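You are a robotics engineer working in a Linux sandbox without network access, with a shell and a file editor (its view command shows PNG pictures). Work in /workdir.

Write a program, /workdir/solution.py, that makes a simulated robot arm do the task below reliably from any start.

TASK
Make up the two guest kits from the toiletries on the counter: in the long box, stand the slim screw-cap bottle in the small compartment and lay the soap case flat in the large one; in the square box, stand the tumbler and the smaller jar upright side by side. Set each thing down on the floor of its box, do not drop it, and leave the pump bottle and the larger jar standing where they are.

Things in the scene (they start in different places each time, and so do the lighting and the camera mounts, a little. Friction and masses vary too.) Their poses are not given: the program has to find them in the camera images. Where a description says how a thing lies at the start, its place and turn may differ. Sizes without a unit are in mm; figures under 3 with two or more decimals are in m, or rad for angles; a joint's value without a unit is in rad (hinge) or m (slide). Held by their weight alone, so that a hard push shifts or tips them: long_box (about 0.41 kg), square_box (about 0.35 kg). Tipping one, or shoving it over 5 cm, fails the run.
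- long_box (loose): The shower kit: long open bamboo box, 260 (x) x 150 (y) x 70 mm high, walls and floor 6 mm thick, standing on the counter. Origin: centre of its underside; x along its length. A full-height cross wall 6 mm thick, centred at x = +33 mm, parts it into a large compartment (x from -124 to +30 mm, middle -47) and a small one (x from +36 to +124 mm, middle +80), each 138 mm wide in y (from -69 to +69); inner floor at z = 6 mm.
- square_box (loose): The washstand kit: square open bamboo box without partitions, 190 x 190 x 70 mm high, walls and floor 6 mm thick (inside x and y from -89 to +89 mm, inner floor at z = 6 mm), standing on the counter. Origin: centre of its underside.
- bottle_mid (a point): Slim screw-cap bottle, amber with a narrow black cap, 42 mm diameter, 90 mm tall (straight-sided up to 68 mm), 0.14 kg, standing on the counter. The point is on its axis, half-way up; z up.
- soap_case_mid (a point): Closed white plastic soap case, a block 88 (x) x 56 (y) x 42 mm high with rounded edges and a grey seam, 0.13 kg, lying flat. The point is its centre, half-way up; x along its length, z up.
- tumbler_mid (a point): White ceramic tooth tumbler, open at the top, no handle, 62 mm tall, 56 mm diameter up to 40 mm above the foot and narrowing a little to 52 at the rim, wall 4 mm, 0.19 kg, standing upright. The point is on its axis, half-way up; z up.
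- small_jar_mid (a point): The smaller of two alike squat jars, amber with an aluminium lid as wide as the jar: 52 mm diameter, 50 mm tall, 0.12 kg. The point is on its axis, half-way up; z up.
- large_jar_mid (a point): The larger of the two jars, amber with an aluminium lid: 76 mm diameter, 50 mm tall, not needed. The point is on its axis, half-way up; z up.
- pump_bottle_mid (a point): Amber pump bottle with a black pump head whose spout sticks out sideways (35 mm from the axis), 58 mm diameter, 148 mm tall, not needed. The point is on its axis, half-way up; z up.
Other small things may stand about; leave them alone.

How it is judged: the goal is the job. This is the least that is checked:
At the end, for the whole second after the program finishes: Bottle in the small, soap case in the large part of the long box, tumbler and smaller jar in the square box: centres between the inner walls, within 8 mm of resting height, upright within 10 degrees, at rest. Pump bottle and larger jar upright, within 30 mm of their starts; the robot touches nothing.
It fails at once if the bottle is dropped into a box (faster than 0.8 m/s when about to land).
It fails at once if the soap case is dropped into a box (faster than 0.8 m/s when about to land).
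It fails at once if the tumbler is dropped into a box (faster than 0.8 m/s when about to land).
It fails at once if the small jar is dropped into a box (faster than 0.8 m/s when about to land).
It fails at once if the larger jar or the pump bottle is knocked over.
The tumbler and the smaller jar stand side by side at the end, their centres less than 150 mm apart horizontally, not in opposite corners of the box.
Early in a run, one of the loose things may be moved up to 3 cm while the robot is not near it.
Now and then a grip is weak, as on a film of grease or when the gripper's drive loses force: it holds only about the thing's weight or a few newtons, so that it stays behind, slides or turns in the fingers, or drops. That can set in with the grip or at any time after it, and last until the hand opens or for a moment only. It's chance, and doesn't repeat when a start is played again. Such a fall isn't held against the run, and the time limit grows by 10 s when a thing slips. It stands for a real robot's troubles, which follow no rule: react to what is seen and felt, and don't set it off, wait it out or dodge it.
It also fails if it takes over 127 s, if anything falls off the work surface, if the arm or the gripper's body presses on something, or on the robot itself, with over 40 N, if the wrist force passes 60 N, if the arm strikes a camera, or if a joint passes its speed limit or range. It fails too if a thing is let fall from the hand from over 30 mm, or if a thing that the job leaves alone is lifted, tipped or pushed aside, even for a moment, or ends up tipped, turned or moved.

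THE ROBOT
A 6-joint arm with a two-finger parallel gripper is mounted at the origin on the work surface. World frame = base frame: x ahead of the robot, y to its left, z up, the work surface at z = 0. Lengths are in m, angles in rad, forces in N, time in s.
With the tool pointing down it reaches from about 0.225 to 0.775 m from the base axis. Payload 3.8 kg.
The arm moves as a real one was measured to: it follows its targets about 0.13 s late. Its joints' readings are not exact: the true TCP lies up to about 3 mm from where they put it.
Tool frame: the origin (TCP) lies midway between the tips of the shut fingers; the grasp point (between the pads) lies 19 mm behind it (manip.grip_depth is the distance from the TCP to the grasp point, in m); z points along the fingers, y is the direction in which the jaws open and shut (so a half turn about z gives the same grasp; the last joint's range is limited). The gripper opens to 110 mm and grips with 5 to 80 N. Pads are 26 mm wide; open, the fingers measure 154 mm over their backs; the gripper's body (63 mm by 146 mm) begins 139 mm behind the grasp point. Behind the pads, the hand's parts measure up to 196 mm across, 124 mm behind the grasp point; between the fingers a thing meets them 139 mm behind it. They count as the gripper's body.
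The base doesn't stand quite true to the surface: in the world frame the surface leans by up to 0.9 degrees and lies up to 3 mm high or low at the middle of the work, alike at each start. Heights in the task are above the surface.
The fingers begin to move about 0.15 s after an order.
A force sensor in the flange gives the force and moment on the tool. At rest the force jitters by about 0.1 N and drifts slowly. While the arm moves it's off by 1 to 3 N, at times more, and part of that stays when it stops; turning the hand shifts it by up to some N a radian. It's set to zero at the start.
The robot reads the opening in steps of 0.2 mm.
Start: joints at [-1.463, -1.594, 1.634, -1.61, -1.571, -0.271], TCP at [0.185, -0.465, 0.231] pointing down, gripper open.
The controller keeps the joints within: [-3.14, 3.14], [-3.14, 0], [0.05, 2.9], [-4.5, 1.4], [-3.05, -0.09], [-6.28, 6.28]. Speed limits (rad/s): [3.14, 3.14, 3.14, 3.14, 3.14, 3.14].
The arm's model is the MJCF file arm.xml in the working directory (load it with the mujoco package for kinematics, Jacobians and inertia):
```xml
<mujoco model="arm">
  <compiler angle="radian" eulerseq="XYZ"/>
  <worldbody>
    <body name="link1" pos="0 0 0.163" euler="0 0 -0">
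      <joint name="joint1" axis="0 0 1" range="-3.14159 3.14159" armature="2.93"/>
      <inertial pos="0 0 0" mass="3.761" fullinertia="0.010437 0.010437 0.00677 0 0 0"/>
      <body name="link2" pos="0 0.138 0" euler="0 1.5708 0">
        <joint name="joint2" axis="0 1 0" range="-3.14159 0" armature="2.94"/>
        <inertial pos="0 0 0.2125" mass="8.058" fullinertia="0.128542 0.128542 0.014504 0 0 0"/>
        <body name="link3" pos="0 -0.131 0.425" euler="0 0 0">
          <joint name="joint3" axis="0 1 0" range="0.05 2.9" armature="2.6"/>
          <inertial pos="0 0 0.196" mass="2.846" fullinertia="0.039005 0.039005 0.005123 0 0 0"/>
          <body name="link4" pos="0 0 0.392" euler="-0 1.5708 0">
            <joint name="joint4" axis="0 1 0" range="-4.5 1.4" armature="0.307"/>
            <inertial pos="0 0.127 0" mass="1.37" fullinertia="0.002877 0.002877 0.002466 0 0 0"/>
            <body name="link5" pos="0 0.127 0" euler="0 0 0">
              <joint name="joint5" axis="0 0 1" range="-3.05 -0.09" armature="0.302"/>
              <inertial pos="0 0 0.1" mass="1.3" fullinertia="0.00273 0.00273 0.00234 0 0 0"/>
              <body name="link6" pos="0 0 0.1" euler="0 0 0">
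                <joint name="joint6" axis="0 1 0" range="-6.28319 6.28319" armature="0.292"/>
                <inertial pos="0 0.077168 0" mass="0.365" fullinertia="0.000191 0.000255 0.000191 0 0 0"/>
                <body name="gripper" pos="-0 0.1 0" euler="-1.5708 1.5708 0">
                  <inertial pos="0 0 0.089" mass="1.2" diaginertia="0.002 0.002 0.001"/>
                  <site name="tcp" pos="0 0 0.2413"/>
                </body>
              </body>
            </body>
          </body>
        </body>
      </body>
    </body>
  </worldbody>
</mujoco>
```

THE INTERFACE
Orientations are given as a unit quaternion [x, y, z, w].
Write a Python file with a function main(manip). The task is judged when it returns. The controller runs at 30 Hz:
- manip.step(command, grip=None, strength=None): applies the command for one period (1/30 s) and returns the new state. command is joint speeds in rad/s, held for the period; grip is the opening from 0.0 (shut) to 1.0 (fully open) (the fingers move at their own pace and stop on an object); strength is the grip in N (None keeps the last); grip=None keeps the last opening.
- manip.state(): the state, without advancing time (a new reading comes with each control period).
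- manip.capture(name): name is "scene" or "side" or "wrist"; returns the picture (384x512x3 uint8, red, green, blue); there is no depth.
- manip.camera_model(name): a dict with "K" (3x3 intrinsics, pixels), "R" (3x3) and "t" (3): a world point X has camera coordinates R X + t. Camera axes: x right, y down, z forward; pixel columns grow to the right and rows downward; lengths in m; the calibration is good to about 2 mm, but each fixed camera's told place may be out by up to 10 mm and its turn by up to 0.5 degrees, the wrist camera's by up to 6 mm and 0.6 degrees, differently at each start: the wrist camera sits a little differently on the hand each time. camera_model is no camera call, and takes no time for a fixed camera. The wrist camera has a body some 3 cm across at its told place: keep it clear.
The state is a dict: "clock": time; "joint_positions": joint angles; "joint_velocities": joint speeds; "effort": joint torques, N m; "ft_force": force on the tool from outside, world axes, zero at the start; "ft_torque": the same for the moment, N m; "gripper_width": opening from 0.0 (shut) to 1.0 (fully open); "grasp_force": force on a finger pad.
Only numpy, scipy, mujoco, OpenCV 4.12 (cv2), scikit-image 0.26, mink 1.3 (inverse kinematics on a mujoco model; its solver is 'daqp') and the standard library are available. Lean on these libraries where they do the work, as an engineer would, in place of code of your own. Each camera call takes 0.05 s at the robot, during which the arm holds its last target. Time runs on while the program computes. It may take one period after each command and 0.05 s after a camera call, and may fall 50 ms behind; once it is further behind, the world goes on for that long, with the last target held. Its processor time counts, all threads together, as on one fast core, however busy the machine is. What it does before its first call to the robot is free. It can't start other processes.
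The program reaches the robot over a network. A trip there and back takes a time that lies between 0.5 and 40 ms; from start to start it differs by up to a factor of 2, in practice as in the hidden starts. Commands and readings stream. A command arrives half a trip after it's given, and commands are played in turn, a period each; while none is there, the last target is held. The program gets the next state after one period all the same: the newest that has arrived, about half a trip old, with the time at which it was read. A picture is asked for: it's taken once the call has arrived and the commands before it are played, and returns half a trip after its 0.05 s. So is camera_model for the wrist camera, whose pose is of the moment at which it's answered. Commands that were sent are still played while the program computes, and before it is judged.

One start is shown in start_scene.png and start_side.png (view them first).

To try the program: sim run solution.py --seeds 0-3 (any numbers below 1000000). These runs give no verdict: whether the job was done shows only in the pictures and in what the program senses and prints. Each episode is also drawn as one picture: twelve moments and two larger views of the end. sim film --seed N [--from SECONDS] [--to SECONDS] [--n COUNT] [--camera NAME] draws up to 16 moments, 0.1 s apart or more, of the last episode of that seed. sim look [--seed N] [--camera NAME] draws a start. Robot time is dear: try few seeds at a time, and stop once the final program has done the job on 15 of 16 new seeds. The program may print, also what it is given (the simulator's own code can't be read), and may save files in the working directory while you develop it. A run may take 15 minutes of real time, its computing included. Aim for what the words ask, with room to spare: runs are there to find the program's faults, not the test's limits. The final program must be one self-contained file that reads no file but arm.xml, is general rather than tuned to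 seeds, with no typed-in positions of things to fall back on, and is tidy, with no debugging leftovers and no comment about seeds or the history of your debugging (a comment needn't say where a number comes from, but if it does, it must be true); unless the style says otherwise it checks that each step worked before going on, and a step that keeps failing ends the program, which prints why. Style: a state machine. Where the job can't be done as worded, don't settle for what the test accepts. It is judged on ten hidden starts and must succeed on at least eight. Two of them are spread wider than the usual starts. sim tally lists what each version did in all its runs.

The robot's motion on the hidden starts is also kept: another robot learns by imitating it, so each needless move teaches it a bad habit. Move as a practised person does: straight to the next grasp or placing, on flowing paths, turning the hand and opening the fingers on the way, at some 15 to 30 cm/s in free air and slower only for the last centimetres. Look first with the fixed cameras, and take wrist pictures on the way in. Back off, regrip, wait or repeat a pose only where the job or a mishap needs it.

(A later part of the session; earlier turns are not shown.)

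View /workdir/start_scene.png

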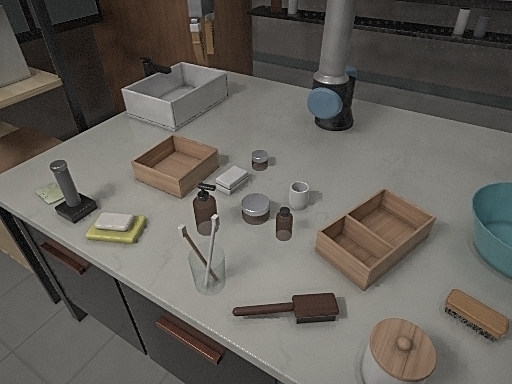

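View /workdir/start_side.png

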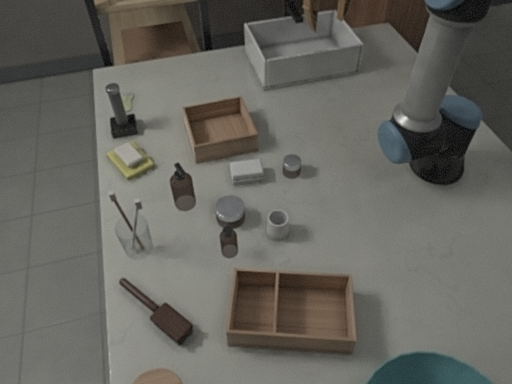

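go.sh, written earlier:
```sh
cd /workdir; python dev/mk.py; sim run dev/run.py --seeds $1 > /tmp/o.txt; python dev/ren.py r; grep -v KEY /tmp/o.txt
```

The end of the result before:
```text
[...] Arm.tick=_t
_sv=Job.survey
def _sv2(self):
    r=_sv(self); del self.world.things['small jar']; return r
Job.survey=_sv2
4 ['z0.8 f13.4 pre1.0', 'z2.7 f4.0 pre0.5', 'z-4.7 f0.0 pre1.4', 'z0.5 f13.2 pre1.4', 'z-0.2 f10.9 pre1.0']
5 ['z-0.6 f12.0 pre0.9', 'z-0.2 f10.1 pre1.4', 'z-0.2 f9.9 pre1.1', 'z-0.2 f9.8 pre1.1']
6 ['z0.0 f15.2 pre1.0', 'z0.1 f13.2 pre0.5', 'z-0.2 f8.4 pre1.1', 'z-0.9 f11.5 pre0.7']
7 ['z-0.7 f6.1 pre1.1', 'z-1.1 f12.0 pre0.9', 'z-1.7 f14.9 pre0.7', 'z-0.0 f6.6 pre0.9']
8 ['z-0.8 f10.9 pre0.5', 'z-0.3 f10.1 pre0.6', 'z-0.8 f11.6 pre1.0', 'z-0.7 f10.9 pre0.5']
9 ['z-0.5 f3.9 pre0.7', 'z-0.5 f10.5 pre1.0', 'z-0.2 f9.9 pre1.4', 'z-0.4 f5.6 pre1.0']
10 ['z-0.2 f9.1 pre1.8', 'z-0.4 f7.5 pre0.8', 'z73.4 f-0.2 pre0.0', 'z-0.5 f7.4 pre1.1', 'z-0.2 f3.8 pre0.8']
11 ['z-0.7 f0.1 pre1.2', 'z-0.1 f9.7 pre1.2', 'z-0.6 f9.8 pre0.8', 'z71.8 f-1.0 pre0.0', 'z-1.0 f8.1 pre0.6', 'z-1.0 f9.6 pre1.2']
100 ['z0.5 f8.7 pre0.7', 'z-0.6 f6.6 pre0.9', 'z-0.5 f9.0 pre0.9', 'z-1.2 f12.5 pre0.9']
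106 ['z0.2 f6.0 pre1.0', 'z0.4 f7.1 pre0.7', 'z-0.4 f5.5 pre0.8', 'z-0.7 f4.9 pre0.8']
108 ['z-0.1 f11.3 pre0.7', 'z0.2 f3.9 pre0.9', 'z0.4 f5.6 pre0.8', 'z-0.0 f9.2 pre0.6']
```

```bash
cd /workdir; cat > /tmp/e.py <<'EOF'
import sys; sys.path.insert(0,'/workdir/dev')
from ed import *
between('''    def set_down(self):''','''    def release(self):''','''    def set_down(self):
        """Lower the thing until what it is to stand on is felt."""
        arm, pose = self.arm, self.placing.pose
        early = min(0.004 + self.slide, max(0.0, arm.goal[2] - pose[2]))
        lowest = pose[2] - (0.005 if arm.state["grasp_force"] > WEAK_FORCE else 0.001)  # a weak grip feels little
        braked = arm.end
        descent = self.come_down(pose, early)
        arm.add(upward(lowest - arm.goal[2]), descent.end - 0.2, speed=0.04 if self.slide else 0.013, ease=0.15)
        self.feel_for_floor(max(braked, descent.start + descent.ease) + LAG)
        if arm.goal[2] > pose[2] + 0.005:       # felt sooner than expected: it may have been a jolt, so make sure
            arm.play(arm.time + 0.4)
            arm.add(upward(lowest - arm.goal[2]), speed=0.02, ease=0.15)
            self.feel_for_floor(arm.time)
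        return State.RELEASE

''')
rep('''    def let_go(self):''','''    def feel_for_floor(self, steady):
        """Play the strokes until there is a push from below. Before the time steady, the hand's own
        acceleration feels like a light one."""
        arm = self.arm
        end = arm.end + LAG
        while arm.time < end:
            near = arm.tcp[2] < self.placing.pose[2] + 0.04     # here a push is the floor, and a slip is harmless
            arm.force_limit, arm.firm = None if near else FORCE_LIMIT, arm.firm and not near
            arm.tick()
            push = arm.forces[-1][2] - np.median([force[2] for force in arm.forces])
            if near and push > (3.5 if arm.time > steady else 8.0):
                arm.hold_height(arm.tcp[2] + 0.0005)
                return

    def let_go(self):''')
save()
EOF
python /tmp/e.py; awk 'length>120{print FNR}' solution.py
cat > dev/inj2.py <<'EOF'

_tick=Arm.tick; _done=set()
def _t(self):
    _tick(self); J=_J[0]
    if not J.grasp or not J.holding: return
    k=sum(J.planner.is_home(n) for n in HOME_BOX); z=self.tcp[2]
    if k<3 and _cur[0]=='carry' and k not in _done and z>J.grasp.pose[2]+(0.001,0.004,0.02)[k]: _done.add(k); raise Weakened('injected weak')
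    if k==3 and _cur[0]=='set_down' and k not in _done and z<J.placing.pose[2]+.025: _done.add(k); self.forces[-1]=self.forces[-1]+[0,0,9]; print('injected jolt')
Arm.tick=_t
_lg=Job.let_go
def _lg2(self):
    print('let go %.1f mm over the planned height'%((self.arm.tcp[2]-self.placing.pose[2])*1e3)); _lg(self)
Job.let_go=_lg2
EOF
bash dev/go.sh 114-114 dev/inj2.py; python dev/sp.py 114; sim tally | tail -2
```

View /tmp/a.png

```text
seed 114: ran (45.45 s, 3.35 s of it while the program computed)
  peaks (forces smoothed over 0.04 s; joint_speed as a share of its limit): {'wrist_N': 39.92, 'joint_speed': 0.41}
  printed:
    0.2 s, tumbler: hidden from the fixed cameras
    FOUND ('tumbler', array([0.545, 0.027]), array([-1.,  0.,  0.]), 0.0) 0.31
    4.6 s, tumbler: not found again
    FOUND ('tumbler', array([0.652, 0.031]), array([0., 0., 1.]), 0.0) 0.69
    11.2 s, bottle: injected weak
    let go -0.1 mm over the planned height
    let go 0.1 mm over the planned height
    20.2 s, soap case: injected weak
    let go -0.7 mm over the planned height
    let go 0.0 mm over the planned height
    29.2 s, small jar: injected weak
    let go -0.3 mm over the planned height
    let go -0.3 mm over the planned height
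    injected jolt
    let go -0.7 mm over the planned height
    Both kits are made up.
seed 114 drawn, picture: /workdir/pics/film_72_114.png
1 run
version 18, dev/run.py: 1 runs, on seeds 114; peak wrist force 40 N, highest fall 0 mm, largest shift of a thing to be left alone 0 mm
The program as it stands hasn't run.
```

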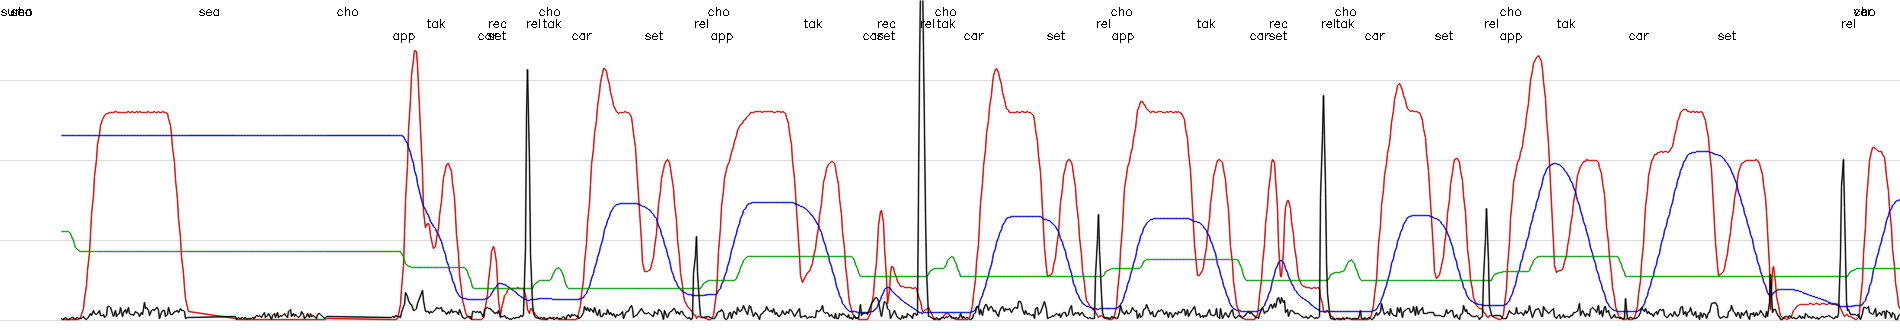

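```bash
cd /workdir; sed -i 's/speed=0.04 if self.slide else 0.013/speed=0.02 if self.slide else 0.013/' solution.py; cat > /tmp/k.py <<'EOF'
import sys; sys.path.insert(0,'dev')
from t1 import *
Ps=load(114)['pics']; W=World(CP); P=[restore(r)[1] for r in Ps[1:3]]
_c=World.choose
def ch(self,pics,c):
    r=_c(self,pics,c)
    if c[0].name=='tumbler': print([t.xy.round(3) for t in c],r[0] and r[0].xy,r[1])
    return r
World.choose=ch
print(W.survey(P))
t=Thing('tumbler',.652,.031)
for pics in (P,P[:1],P[1:]): print(finish(W.best_near(pics,t,.01,.002))[1:])
ims=[draw(*restore(r,True),1) for r in Ps if r['state']=='search' and r['camera']=='wrist']
W.put(t); ims+= [draw(W,p,3)[400:784,500:1012] for p in P]
cv2.imwrite('/tmp/a.png',np.vstack([np.hstack(ims[:2]),np.hstack(ims[2:])]))
EOF
python /tmp/k.py
```

View /tmp/a.png

```text
[array([0.624, 0.03 ]), array([0.66 , 0.012]), array([0.678, 0.03 ]), array([ 0.576, -0.036])] [0.626 0.032] 0.2703187895030612
[array([0.624, 0.03 ]), array([0.66 , 0.012]), array([0.678, 0.03 ]), array([ 0.576, -0.036])] [0.626 0.032] 0.2703187895030612
{'long box': np.float64(1.0076439898947012), 'square box': np.float64(0.8592244334842848), 'pump bottle': np.float64(1.0919589581696885), 'large jar': np.float64(0.6431754191764187), 'bottle': np.float64(1.0528075176736584), 'small jar': np.float64(0.7737855289293374), 'tumbler': np.float64(0.2703187895030612), 'soap case': np.float64(0.5399624679399576)}
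(np.float64(0.06642012079489774), np.float64(1.347222222222222))
(np.float64(0.24412191305004186), np.float64(0.5277777777777777))
(np.float64(0.07202673436577477), np.float64(0.8194444444444444))
```

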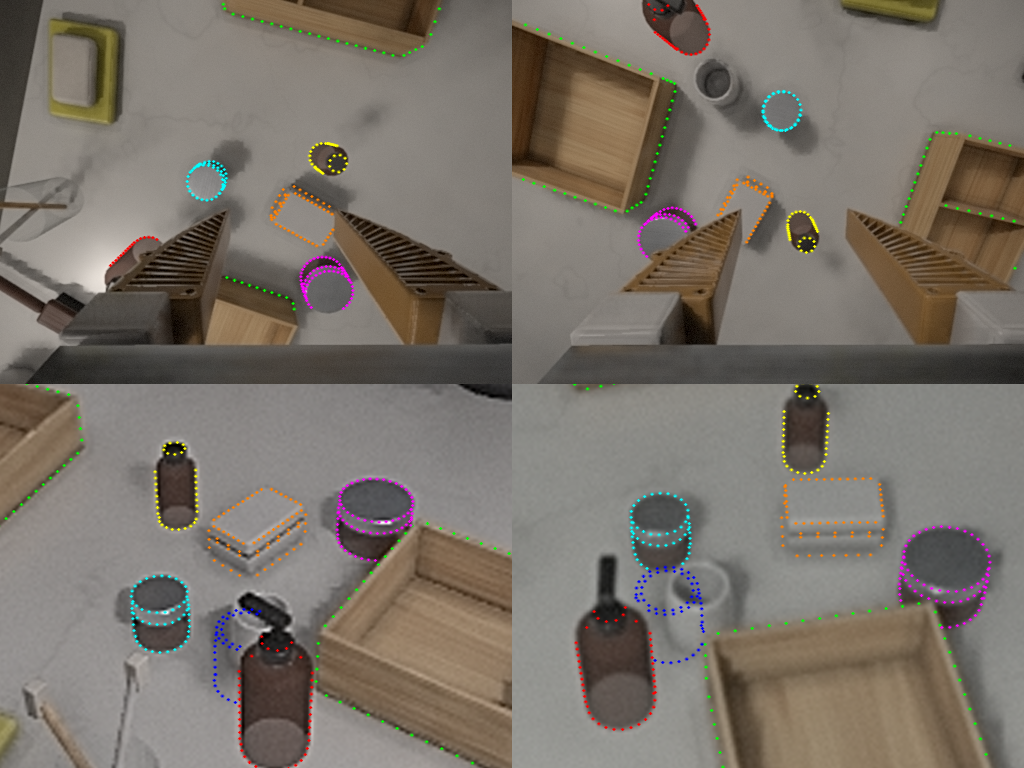

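```bash
cd /workdir; cat > /tmp/k.py <<'EOF'
import sys; sys.path.insert(0,'dev')
from t1 import *
from collections import defaultdict
_c=World.choose; A=defaultdict(list)
def ch(self,pics,c):
    r=_c(self,pics,c)
    if c[0].name in WHITE_THINGS:
        far=[t for t in c if np.linalg.norm(t.xy-r[0].xy)>.045]
        last[c[0].name]=(round(float(r[1]),2), round(float(_c(self,pics,far)[1]),2))
    return r
World.choose=ch
sets=[]
for s in range(16):
    d=pickle.load(open(f'data/s{s}.pkl','rb')); sets.append([finish(Picture(n,d[n][0],d[n+'_m']).prepare()) for n in('scene','side')])
for s in (100,106,108,114): sets.append([restore(r)[1] for r in load(s)['pics'][1:3]])
for P in sets:
    last={}; World(CP).survey(P)
    for k in last: A[k].append(last[k])
for k in A: print(k,A[k])
EOF
python /tmp/k.py
```

```text
tumbler [(0.43, 0.18), (0.43, 0.18), (0.38, 0.1), (0.36, -0.05), (0.49, 0.01), (0.45, 0.13), (0.45, 0.07), (0.41, 0.09), (0.54, 0.14), (0.44, -inf), (0.44, 0.02), (0.52, 0.02), (0.47, 0.17), (0.43, 0.07), (0.42, 0.14), (0.44, 0.19), (0.36, 0.2), (0.41, 0.12), (0.39, 0.16), (0.27, 0.08)]
soap case [(0.6, -inf), (0.52, 0.29), (0.62, 0.24), (0.53, 0.23), (0.4, 0.21), (0.66, -inf), (0.47, 0.34), (0.53, -inf), (0.59, 0.24), (0.56, -inf), (0.52, 0.28), (0.48, 0.31), (0.59, -inf), (0.61, -inf), (0.66, -inf), (0.63, 0.38), (0.61, 0.31), (0.62, 0.34), (0.65, -inf), (0.54, 0.5)]
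```

```bash
cd /workdir; cat > /tmp/k.py <<'EOF'
import sys; sys.path.insert(0,'dev')
from t1 import *
_c=World.choose
def ch(self,pics,c):
    r=_c(self,pics,c)
    if c[0].name=='soap case':
        far=[t for t in c if np.linalg.norm(t.xy-r[0].xy)>.045]; last[:]=[r,_c(self,pics,far)]
    return r
World.choose=ch
sets=[]
for s in range(16):
    d=pickle.load(open(f'data/s{s}.pkl','rb')); sets.append([finish(Picture(n,d[n][0],d[n+'_m']).prepare()) for n in('scene','side')])
for s in (100,106,108,114): sets.append([restore(r)[1] for r in load(s)['pics'][1:3]])
ims=[]
for P in sets:
    last=[]; W=World(CP); W.survey(P)
    if last[1][1]>.3:
        def fit(t): return [round(float(x.fit),2) for x in (W.sight(p,t) for p in P) if x]
        print(last[0][0].xy,round(last[0][1],2),fit(last[0][0]),'|',last[1][0].xy,round(last[1][1],2),fit(last[1][0])); W.put(last[1][0])
        row=[]
        for p in P:
            u,v=np.int32(W.eye(p).project(W.pose(last[1][0])[0][None])[0]*4); row.append(draw(W,p,4)[v-130:v+130,u-150:u+150])
        ims.append(np.hstack(row))
ims+= [0*ims[0]]*(len(ims)%2)
cv2.imwrite('/tmp/a.png',np.vstack([np.hstack(ims[i:i+2]) for i in range(0,len(ims),2)]))
EOF
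python /tmp/k.py
```

View /tmp/a.png

```text
[0.461 0.021] 0.47 [0.62, 0.55] | [ 0.57  -0.096] 0.34 [0.23, 0.17]
[ 0.578 -0.011] 0.48 [0.7, 0.74] | [ 0.418 -0.092] 0.31 [0.27, 0.2]
[0.502 0.158] 0.63 [0.68, 0.61] | [ 0.608 -0.174] 0.38 [0.27, 0.27]
[0.697 0.068] 0.61 [0.73, 0.72] | [ 0.53  -0.116] 0.31 [0.16, 0.13]
[0.486 0.058] 0.62 [0.77, 0.65] | [ 0.58  -0.136] 0.34 [0.21, 0.11]
[ 0.487 -0.066] 0.54 [0.64, 0.57] | [0.528 0.03 ] 0.5 [0.39, 0.27]
```

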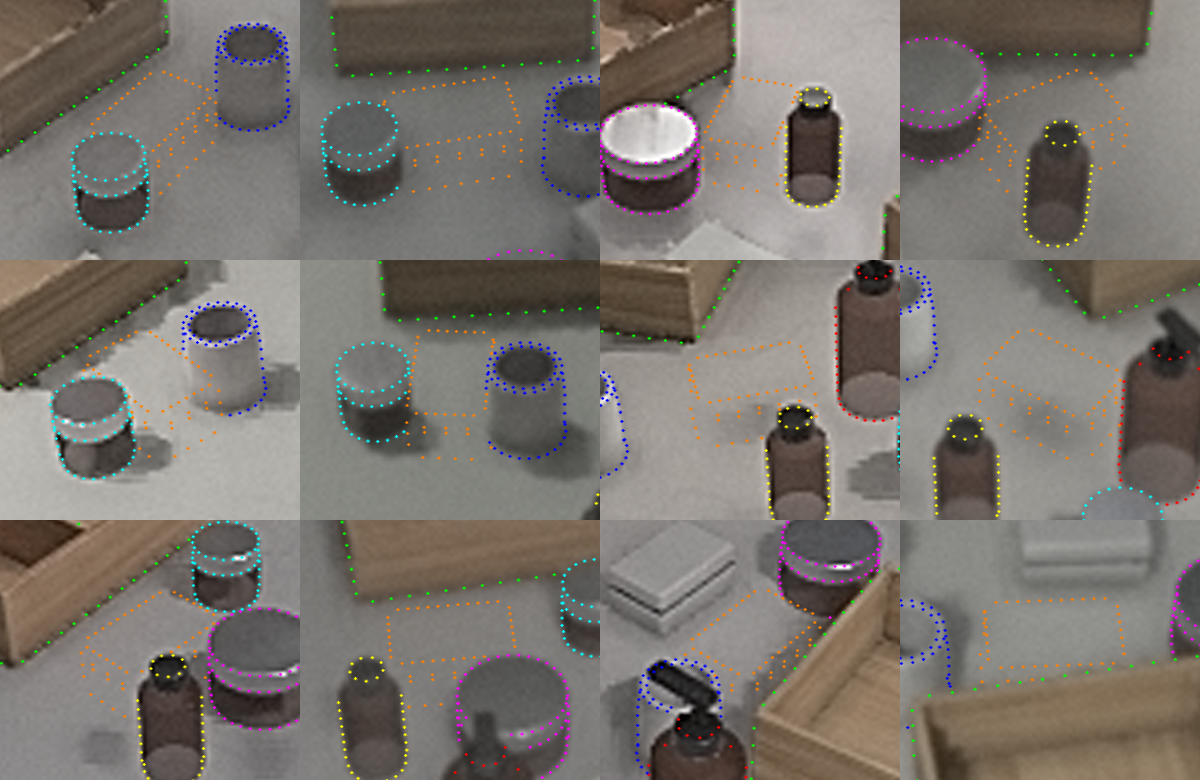

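```bash
cd /workdir; cat > /tmp/k.py <<'EOF'
import sys; sys.path.insert(0,'dev')
from t1 import *
sets=[]
for s in range(16):
    d=pickle.load(open(f'data/s{s}.pkl','rb')); sets.append([finish(Picture(n,d[n][0],d[n+'_m']).prepare()) for n in('scene','side')])
for s in (100,106,108,114): sets.append([restore(r)[1] for r in load(s)['pics'][1:3]])
_c=World.choose; X=[];SC=[];T=[];F=[]
def ch(self,pics,c):
    r=_c(self,pics,c); t=time.process_time()
    far=[t for t in c if np.linalg.norm(t.xy-r[0].xy)>.045]; last[c[0].name]=_c(self,pics,far)[1] if c[0].name in WHITE_THINGS else 0; extra[0]+=time.process_time()-t
    return r
World.choose=ch
for P in sets:
    last={}; extra=[0]; W=World(CP); t=time.process_time(); sc=W.survey(P); T.append(time.process_time()-t-extra[0]); SC.append(list(sc.values())); F.append([last[k] for k in sc]); X.append([W.things[n].xy for n in SHAPES])
print(list(sc)); print('sorted',np.sort(SC,0)[:3],'mean',np.mean(SC,0),'false',np.max(F,0),'t',np.mean(T))
if sys.argv[1]=='a': np.save('/tmp/X.npy',X)
else: print('max change mm',np.abs(np.load('/tmp/X.npy')-X).max((0,2))*1e3)
EOF
python /tmp/k.py a
cat > /tmp/e.py <<'EOF'
import sys; sys.path.insert(0,'/workdir/dev')
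from ed import *
rep('''        """The candidate that, finely placed and with the other things about, matches best."""''',
'''        """The candidate that, finely placed and with the other things about, matches and fits best."""''')
rep('''            if score > best[1] and not self.overlaps(thing):
                best = thing, score
''','''            if score + 0.5 < best[1] or self.overlaps(thing):
                continue
            fits = [seen.fit for seen in (self.sight(picture, thing) for picture in pictures) if seen]
            score += sum(fits) / (len(fits) + 0.5)
            if score > best[1]:
                best = thing, score
''')
rep('''            fits = [seen.fit for seen in (self.sight(picture, thing) for picture in pictures) if seen]
            score += sum(fits) / (len(fits) + 0.5) - 0.6 * np.linalg.norm(thing.xy - centre) + 0.05 * thing.upright
''','''            score += 0.05 * thing.upright - 0.6 * np.linalg.norm(thing.xy - centre)
''')
rep('score + 0.5 < best[1]','score + 0.8 < best[1]')
save()
EOF
python /tmp/e.py; python /tmp/k.py b
```

```text
['long box', 'square box', 'pump bottle', 'large jar', 'bottle', 'small jar', 'tumbler', 'soap case']
sorted [[0.763 0.754 1.004 0.643 0.954 0.533 0.27  0.404]
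 [0.821 0.808 1.013 0.66  0.957 0.661 0.359 0.468]
 [0.858 0.824 1.045 0.669 0.987 0.669 0.359 0.478]] mean [0.906 0.882 1.081 0.722 1.031 0.713 0.426 0.569] false [0.    0.    0.    0.    0.    0.    0.204 0.503] t 1.1237605949999991
['long box', 'square box', 'pump bottle', 'large jar', 'bottle', 'small jar', 'tumbler', 'soap case']
sorted [[1.357 1.374 1.57  1.245 1.583 1.129 0.775 0.865]
 [1.41  1.377 1.571 1.252 1.602 1.237 0.798 0.937]
 [1.411 1.379 1.624 1.263 1.604 1.266 0.825 1.016]] mean [1.522 1.49  1.678 1.321 1.657 1.306 0.935 1.102] false [0.    0.    0.    0.    0.    0.    0.432 0.773] t 1.1717402016
max change mm [0. 0. 0. 0. 0. 0. 0. 0.]
```

```bash
cd /workdir; sed -i 's/if score < (0.28 if name in WHITE_THINGS else 0.45):/if score < (0.55 if name in WHITE_THINGS else 0.85):/' solution.py; grep -n "0.55 if name" solution.py; awk 'length>120{print FNR}' solution.py; diff dev/sol_v17.py solution.py; python dev/t10.py 100 106 114; sim run solution.py --seeds 128-131 | grep -v drawn; python dev/ends.py 128 129 130 131; sim tally | tail -1
```

View /tmp/ends.png

```text
1601:            if score < (0.55 if name in WHITE_THINGS else 0.85):
684c684
<         """The candidate that, finely placed and with the other things about, matches best."""
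---
>         """The candidate that, finely placed and with the other things about, matches and fits best."""
688c688,692
<             if score > best[1] and not self.overlaps(thing):
---
>             if score + 0.8 < best[1] or self.overlaps(thing):
>                 continue
>             fits = [seen.fit for seen in (self.sight(picture, thing) for picture in pictures) if seen]
>             score += sum(fits) / (len(fits) + 0.5)
>             if score > best[1]:
806,807c810
<             fits = [seen.fit for seen in (self.sight(picture, thing) for picture in pictures) if seen]
<             score += sum(fits) / (len(fits) + 0.5) - 0.6 * np.linalg.norm(thing.xy - centre) + 0.05 * thing.upright
---
>             score += 0.05 * thing.upright - 0.6 * np.linalg.norm(thing.xy - centre)
1545a1549,1562
>     def feel_for_floor(self, steady):
>         """Play the strokes until there is a push from below. Before the time steady, the hand's own
>         acceleration feels like a light one."""
>         arm = self.arm
>         end = arm.end + LAG
>         while arm.time < end:
>             near = arm.tcp[2] < self.placing.pose[2] + 0.04     # here a push is the floor, and a slip is harmless
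>             arm.force_limit, arm.firm = None if near else FORCE_LIMIT, arm.firm and not near
>             arm.tick()
>             push = arm.forces[-1][2] - np.median([force[2] for force in arm.forces])
>             if near and push > (3.5 if arm.time > steady else 8.0):
>                 arm.hold_height(arm.tcp[2] + 0.0005)
>                 return
> 
1584c1601
<             if score < (0.28 if name in WHITE_THINGS else 0.45):
---
>             if score < (0.55 if name in WHITE_THINGS else 0.85):
1681c1698,1699
<         beyond = 0.005 if arm.state["grasp_force"] > WEAK_FORCE else 0.001      # a weak grip can't feel the floor
---
>         lowest = pose[2] - (0.005 if arm.state["grasp_force"] > WEAK_FORCE else 0.001)  # a weak grip feels little
>         braked = arm.end
1683,1690c1701,1706
<         creep = arm.add(upward(-early - beyond), descent.end - 0.2, speed=0.04 if self.slide else 0.013, ease=0.15)
<         while arm.time < creep.end + LAG:
<             if arm.tcp[2] < pose[2] + 0.04:     # from here on a push from below is the floor, and a slip is harmless
<                 arm.force_limit, arm.firm = None, False
<             arm.tick()
<             if not arm.force_limit and arm.forces[-1][2] - np.median([force[2] for force in arm.forces]) > 3.5:
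<                 arm.hold_height(arm.tcp[2] + 0.0005)
<                 break
---
>         arm.add(upward(lowest - arm.goal[2]), descent.end - 0.2, speed=0.02 if self.slide else 0.013, ease=0.15)
>         self.feel_for_floor(max(braked, descent.start + descent.ease) + LAG)
>         if arm.goal[2] > pose[2] + 0.005:       # felt sooner than expected: it may have been a jolt, so make sure
>             arm.play(arm.time + 0.4)
>             arm.add(upward(lowest - arm.goal[2]), speed=0.02, ease=0.15)
>             self.feel_for_floor(arm.time)
100 bottle [0.56  0.172] [0. 0. 1.] 1.36 0.6s ['0.72+0.59', '0.73+0.59', '0.71+0.59', '0.72+0.59', '0.44+0.34']
106 small jar [0.447 0.205] [0. 0. 1.] 1.12 0.7s ['0.52+0.55', '0.52+0.55', '0.51+0.56', '0.52+0.55', '0.14+0.27']
seed 128: ran (30.82 s, 1.37 s of it while the program computed)
  peaks (forces smoothed over 0.04 s; joint_speed as a share of its limit): {'wrist_N': 11.19, 'joint_speed': 0.35}
  printed:
    Both kits are made up.
seed 129: ran (32.07 s, 1.35 s of it while the program computed)
  peaks (forces smoothed over 0.04 s; joint_speed as a share of its limit): {'wrist_N': 17.83, 'joint_speed': 0.35}
  printed:
    Both kits are made up.
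seed 130: ran (34.91 s, 1.38 s of it while the program computed)
  peaks (forces smoothed over 0.04 s; joint_speed as a share of its limit): {'wrist_N': 17.81, 'joint_speed': 0.57}
  printed:
    Both kits are made up.
seed 131: ran (31.42 s, 1.2 s of it while the program computed)
  peaks (forces smoothed over 0.04 s; joint_speed as a share of its limit): {'wrist_N': 15.12, 'joint_speed': 0.41}
  printed:
    Both kits are made up.
4 run
version 19, solution.py as it stands: 4 runs, on seeds 128-131; peak wrist force 18 N, highest fall 0 mm, largest shift of a thing to be left alone 0 mm
Traceback (most recent call last):
  File "/workdir/dev/t10.py", line 9, in <module>
    th,sc=W.search(pics,Thing(n,.2,.2),r['hand'][0][:2],.22); dt=time.process_time()-t
          ~~~~~~~~^^^^^^^^^^^^^^^^^^^^^^^^^^^^^^^^^^^^^^^^^^
  File "/workdir/solution.py", line 804, in search
    candidates += self.candidates(views, Thing(last.name, 0, 0, tilt=tilt, floor=floor), area, 3)
                  ~~~~~~~~~~~~~~~^^^^^^^^^^^^^^^^^^^^^^^^^^^^^^^^^^^^^^^^^^^^^^^^^^^^^^^^^^^^^^^^
  File "/workdir/solution.py", line 660, in candidates
    yaws = np.linspace(0, thing.period, max(1, round(thing.period / turn)), endpoint=False)
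                          ^^^^^^^^^^^^
  File "/workdir/solution.py", line 276, in period
    return self.shape.period if abs(self.tilt[2, 2]) > 0.99 else 2 * np.pi
           ^^^^^^^^^^
  File "/workdir/solution.py", line 258, in shape
    return SHAPES[self.name]
           ~~~~~~^^^^^^^^^^^
KeyError: None
```

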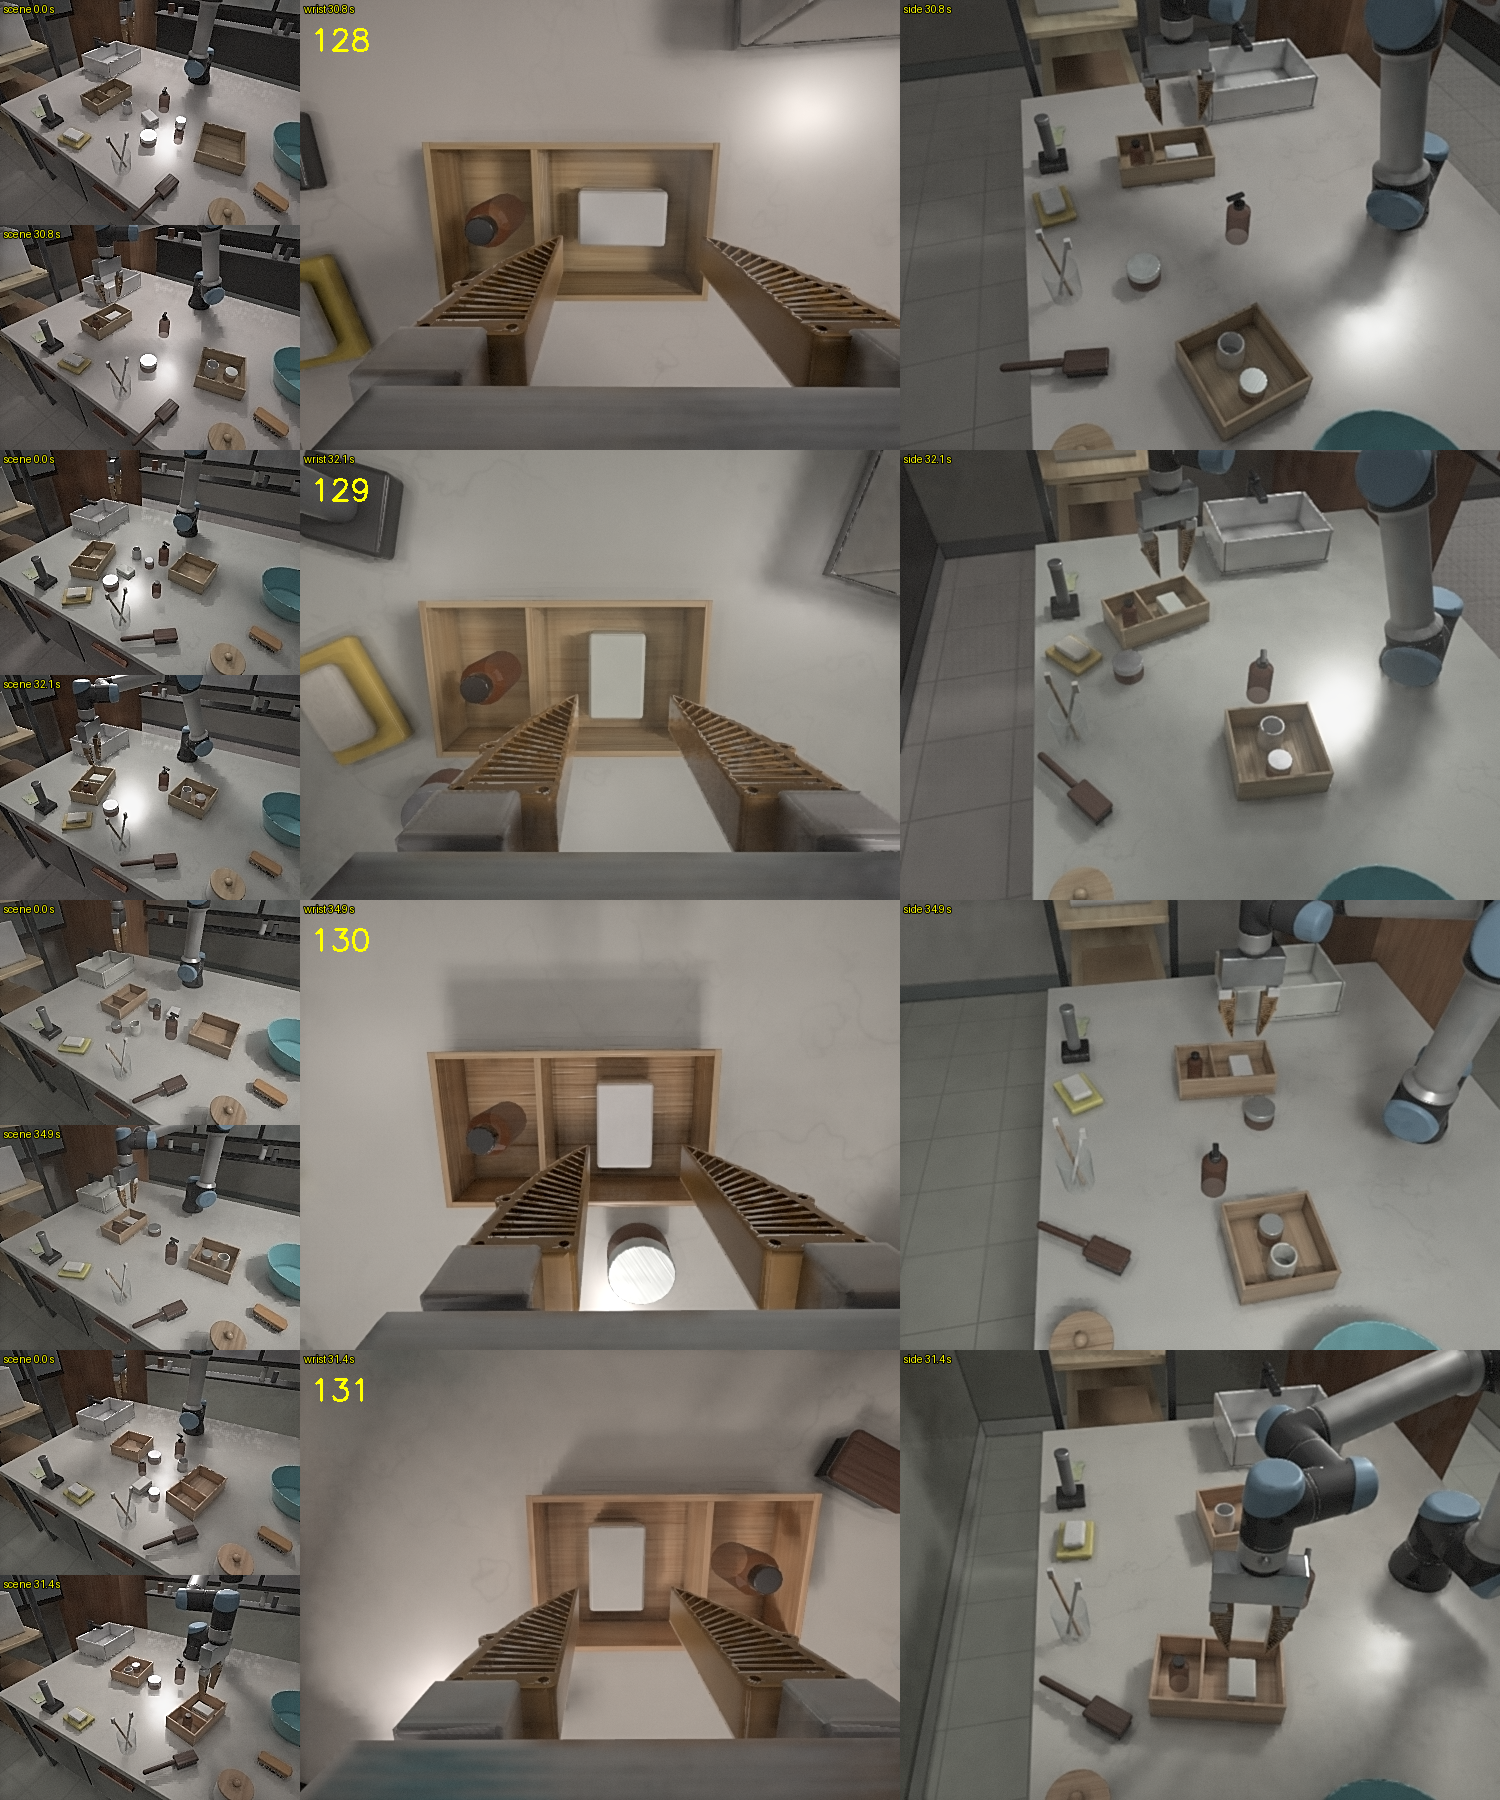

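```bash
cd /workdir; sim run solution.py --seeds 132-135 | grep -v drawn; python dev/ends.py 132 133 134 135; sim tally | tail -1
```

View /tmp/ends.png

```text
seed 132: ran (32.7 s, 1.31 s of it while the program computed)
  peaks (forces smoothed over 0.04 s; joint_speed as a share of its limit): {'wrist_N': 12.79, 'joint_speed': 0.5}
  printed:
    Both kits are made up.
seed 133: ran (61.0 s, 14.08 s of it while the program computed)
  peaks (forces smoothed over 0.04 s; joint_speed as a share of its limit): {'wrist_N': 17.12, 'joint_speed': 0.4}
  printed:
    0.3 s, tumbler: hidden from the fixed cameras
    4.8 s, soap case: hidden from the fixed cameras
    28.9 s, soap case: not seen where it was expected
    34.6 s, soap case: the fingers didn't close on it
    40.8 s, soap case: the fingers didn't close on it
    47.1 s, soap case: the fingers didn't close on it
    53.5 s, soap case: the fingers didn't close on it
    59.7 s, soap case: the fingers didn't close on it
    Giving up. soap case: the fingers didn't close on it, 5 times.
seed 134: ran (32.61 s, 1.35 s of it while the program computed)
  peaks (forces smoothed over 0.04 s; joint_speed as a share of its limit): {'wrist_N': 19.45, 'joint_speed': 0.27}
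  printed:
    Both kits are made up.
seed 135: ran (33.43 s, 1.48 s of it while the program computed)
  peaks (forces smoothed over 0.04 s; joint_speed as a share of its limit): {'wrist_N': 13.99, 'joint_speed': 0.34}
  printed:
    Both kits are made up.
4 run
version 19, solution.py as it stands: 8 runs, on seeds 128-135; peak wrist force 19 N, highest fall 0 mm, largest shift of a thing to be left alone 0 mm
```

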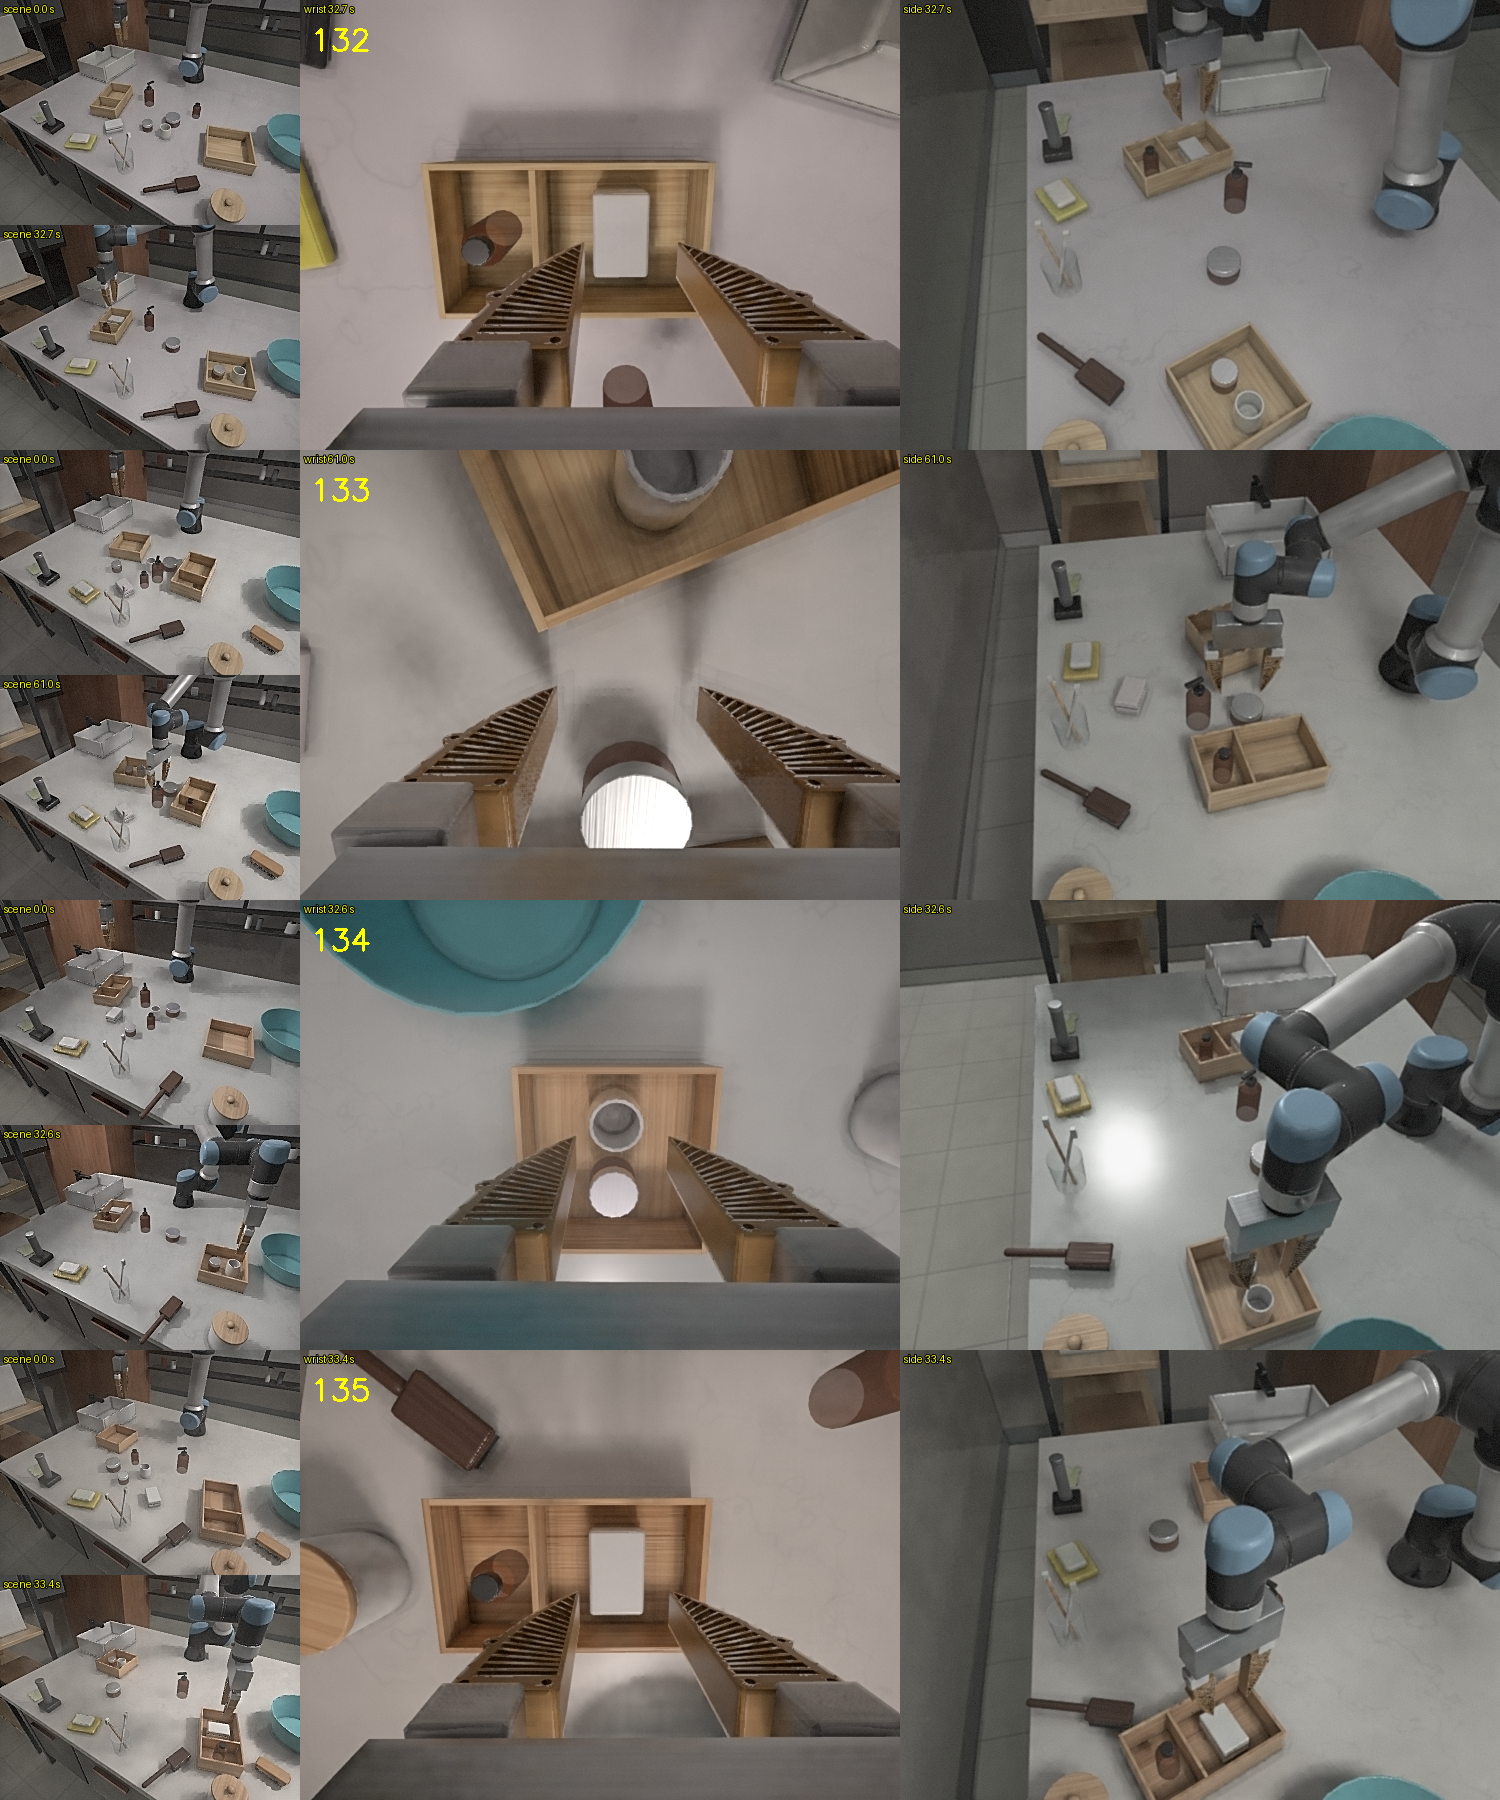

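```bash
cd /workdir; bash dev/go.sh 133-133; cat > /tmp/k.py <<'EOF'
import sys; sys.path.insert(0,'dev')
from t1 import *
Ps=load(133)['pics']; W=World(CP); P=[restore(r)[1] for r in Ps[1:3]]
_c=World.choose
def ch(self,pics,c):
    r=_c(self,pics,c)
    if c[0].name in WHITE_THINGS: print(c[0].name,[(t.xy.round(3),round(float(_c(self,pics,[t])[1]),2)) for t in c])
    return r
World.choose=ch
print(W.survey(P)); World.choose=_c
for k,t in W.things.items(): print(k,t.xy)
cv2.imwrite('/tmp/a.png',np.hstack([draw(W,p,4)[450:1100,600:1400] if p.camera=='scene' else draw(W,p,4)[450:1100,450:1250] for p in P]))
EOF
python /tmp/k.py
```

View /tmp/a.png

```text
seed 133: ran (48.0 s, 8.84 s of it while the program computed)
  peaks (forces smoothed over 0.04 s; joint_speed as a share of its limit): {'wrist_N': 15.42, 'joint_speed': 0.41}
  printed:
    0.3 s, tumbler: hidden from the fixed cameras
    FOUND ('tumbler', array([ 0.52 , -0.014]), array([0., 0., 1.]), 0.0) 0.76
    4.8 s, soap case: hidden from the fixed cameras
    FOUND ('soap case', array([ 0.454, -0.008]), array([0., 0., 1.]), 0.0) 0.52
    28.9 s, soap case: not seen where it was expected
    FOUND ('soap case', array([ 0.451, -0.022]), array([0., 0., 1.]), 0.0) 0.35
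    29.9 s, soap case: not found again
    FOUND ('soap case', array([ 0.719, -0.038]), array([0., 0., 1.]), 0.0) 0.82
    Both kits are made up.
seed 133 drawn, picture: /workdir/pics/film_81_133.png
1 run
tumbler [(array([ 0.78 , -0.042]), 0.32), (array([0.612, 0.27 ]), -inf), (array([0.6  , 0.096]), 0.2), (array([ 0.744, -0.018]), 0.4)]
soap case [(array([ 0.72 , -0.048]), -inf), (array([ 0.6 , -0.09]), 0.43), (array([ 0.708, -0.072]), -inf), (array([ 0.726, -0.018]), -inf)]
tumbler [(array([ 0.78 , -0.042]), 0.32), (array([0.612, 0.27 ]), -inf), (array([0.6  , 0.096]), 0.2), (array([ 0.744, -0.018]), 0.4)]
soap case [(array([ 0.72 , -0.048]), -inf), (array([ 0.6 , -0.09]), 0.43), (array([ 0.708, -0.072]), -inf), (array([ 0.726, -0.018]), -inf)]
{'long box': np.float64(1.3599109176909678), 'square box': np.float64(1.4183779051772893), 'pump bottle': np.float64(1.697636183073579), 'large jar': np.float64(1.1783892642749039), 'bottle': np.float64(1.7190548668830987), 'small jar': np.float64(1.346036472216476), 'tumbler': np.float64(0.4003959556331247), 'soap case': np.float64(0.4281702033652781)}
long box [0.475 0.203]
square box [ 0.435 -0.22 ]
pump bottle [0.572 0.047]
large jar [0.457 0.06 ]
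bottle [0.645 0.014]
small jar [ 0.624 -0.175]
tumbler [ 0.742 -0.018]
soap case [ 0.602 -0.088]
```

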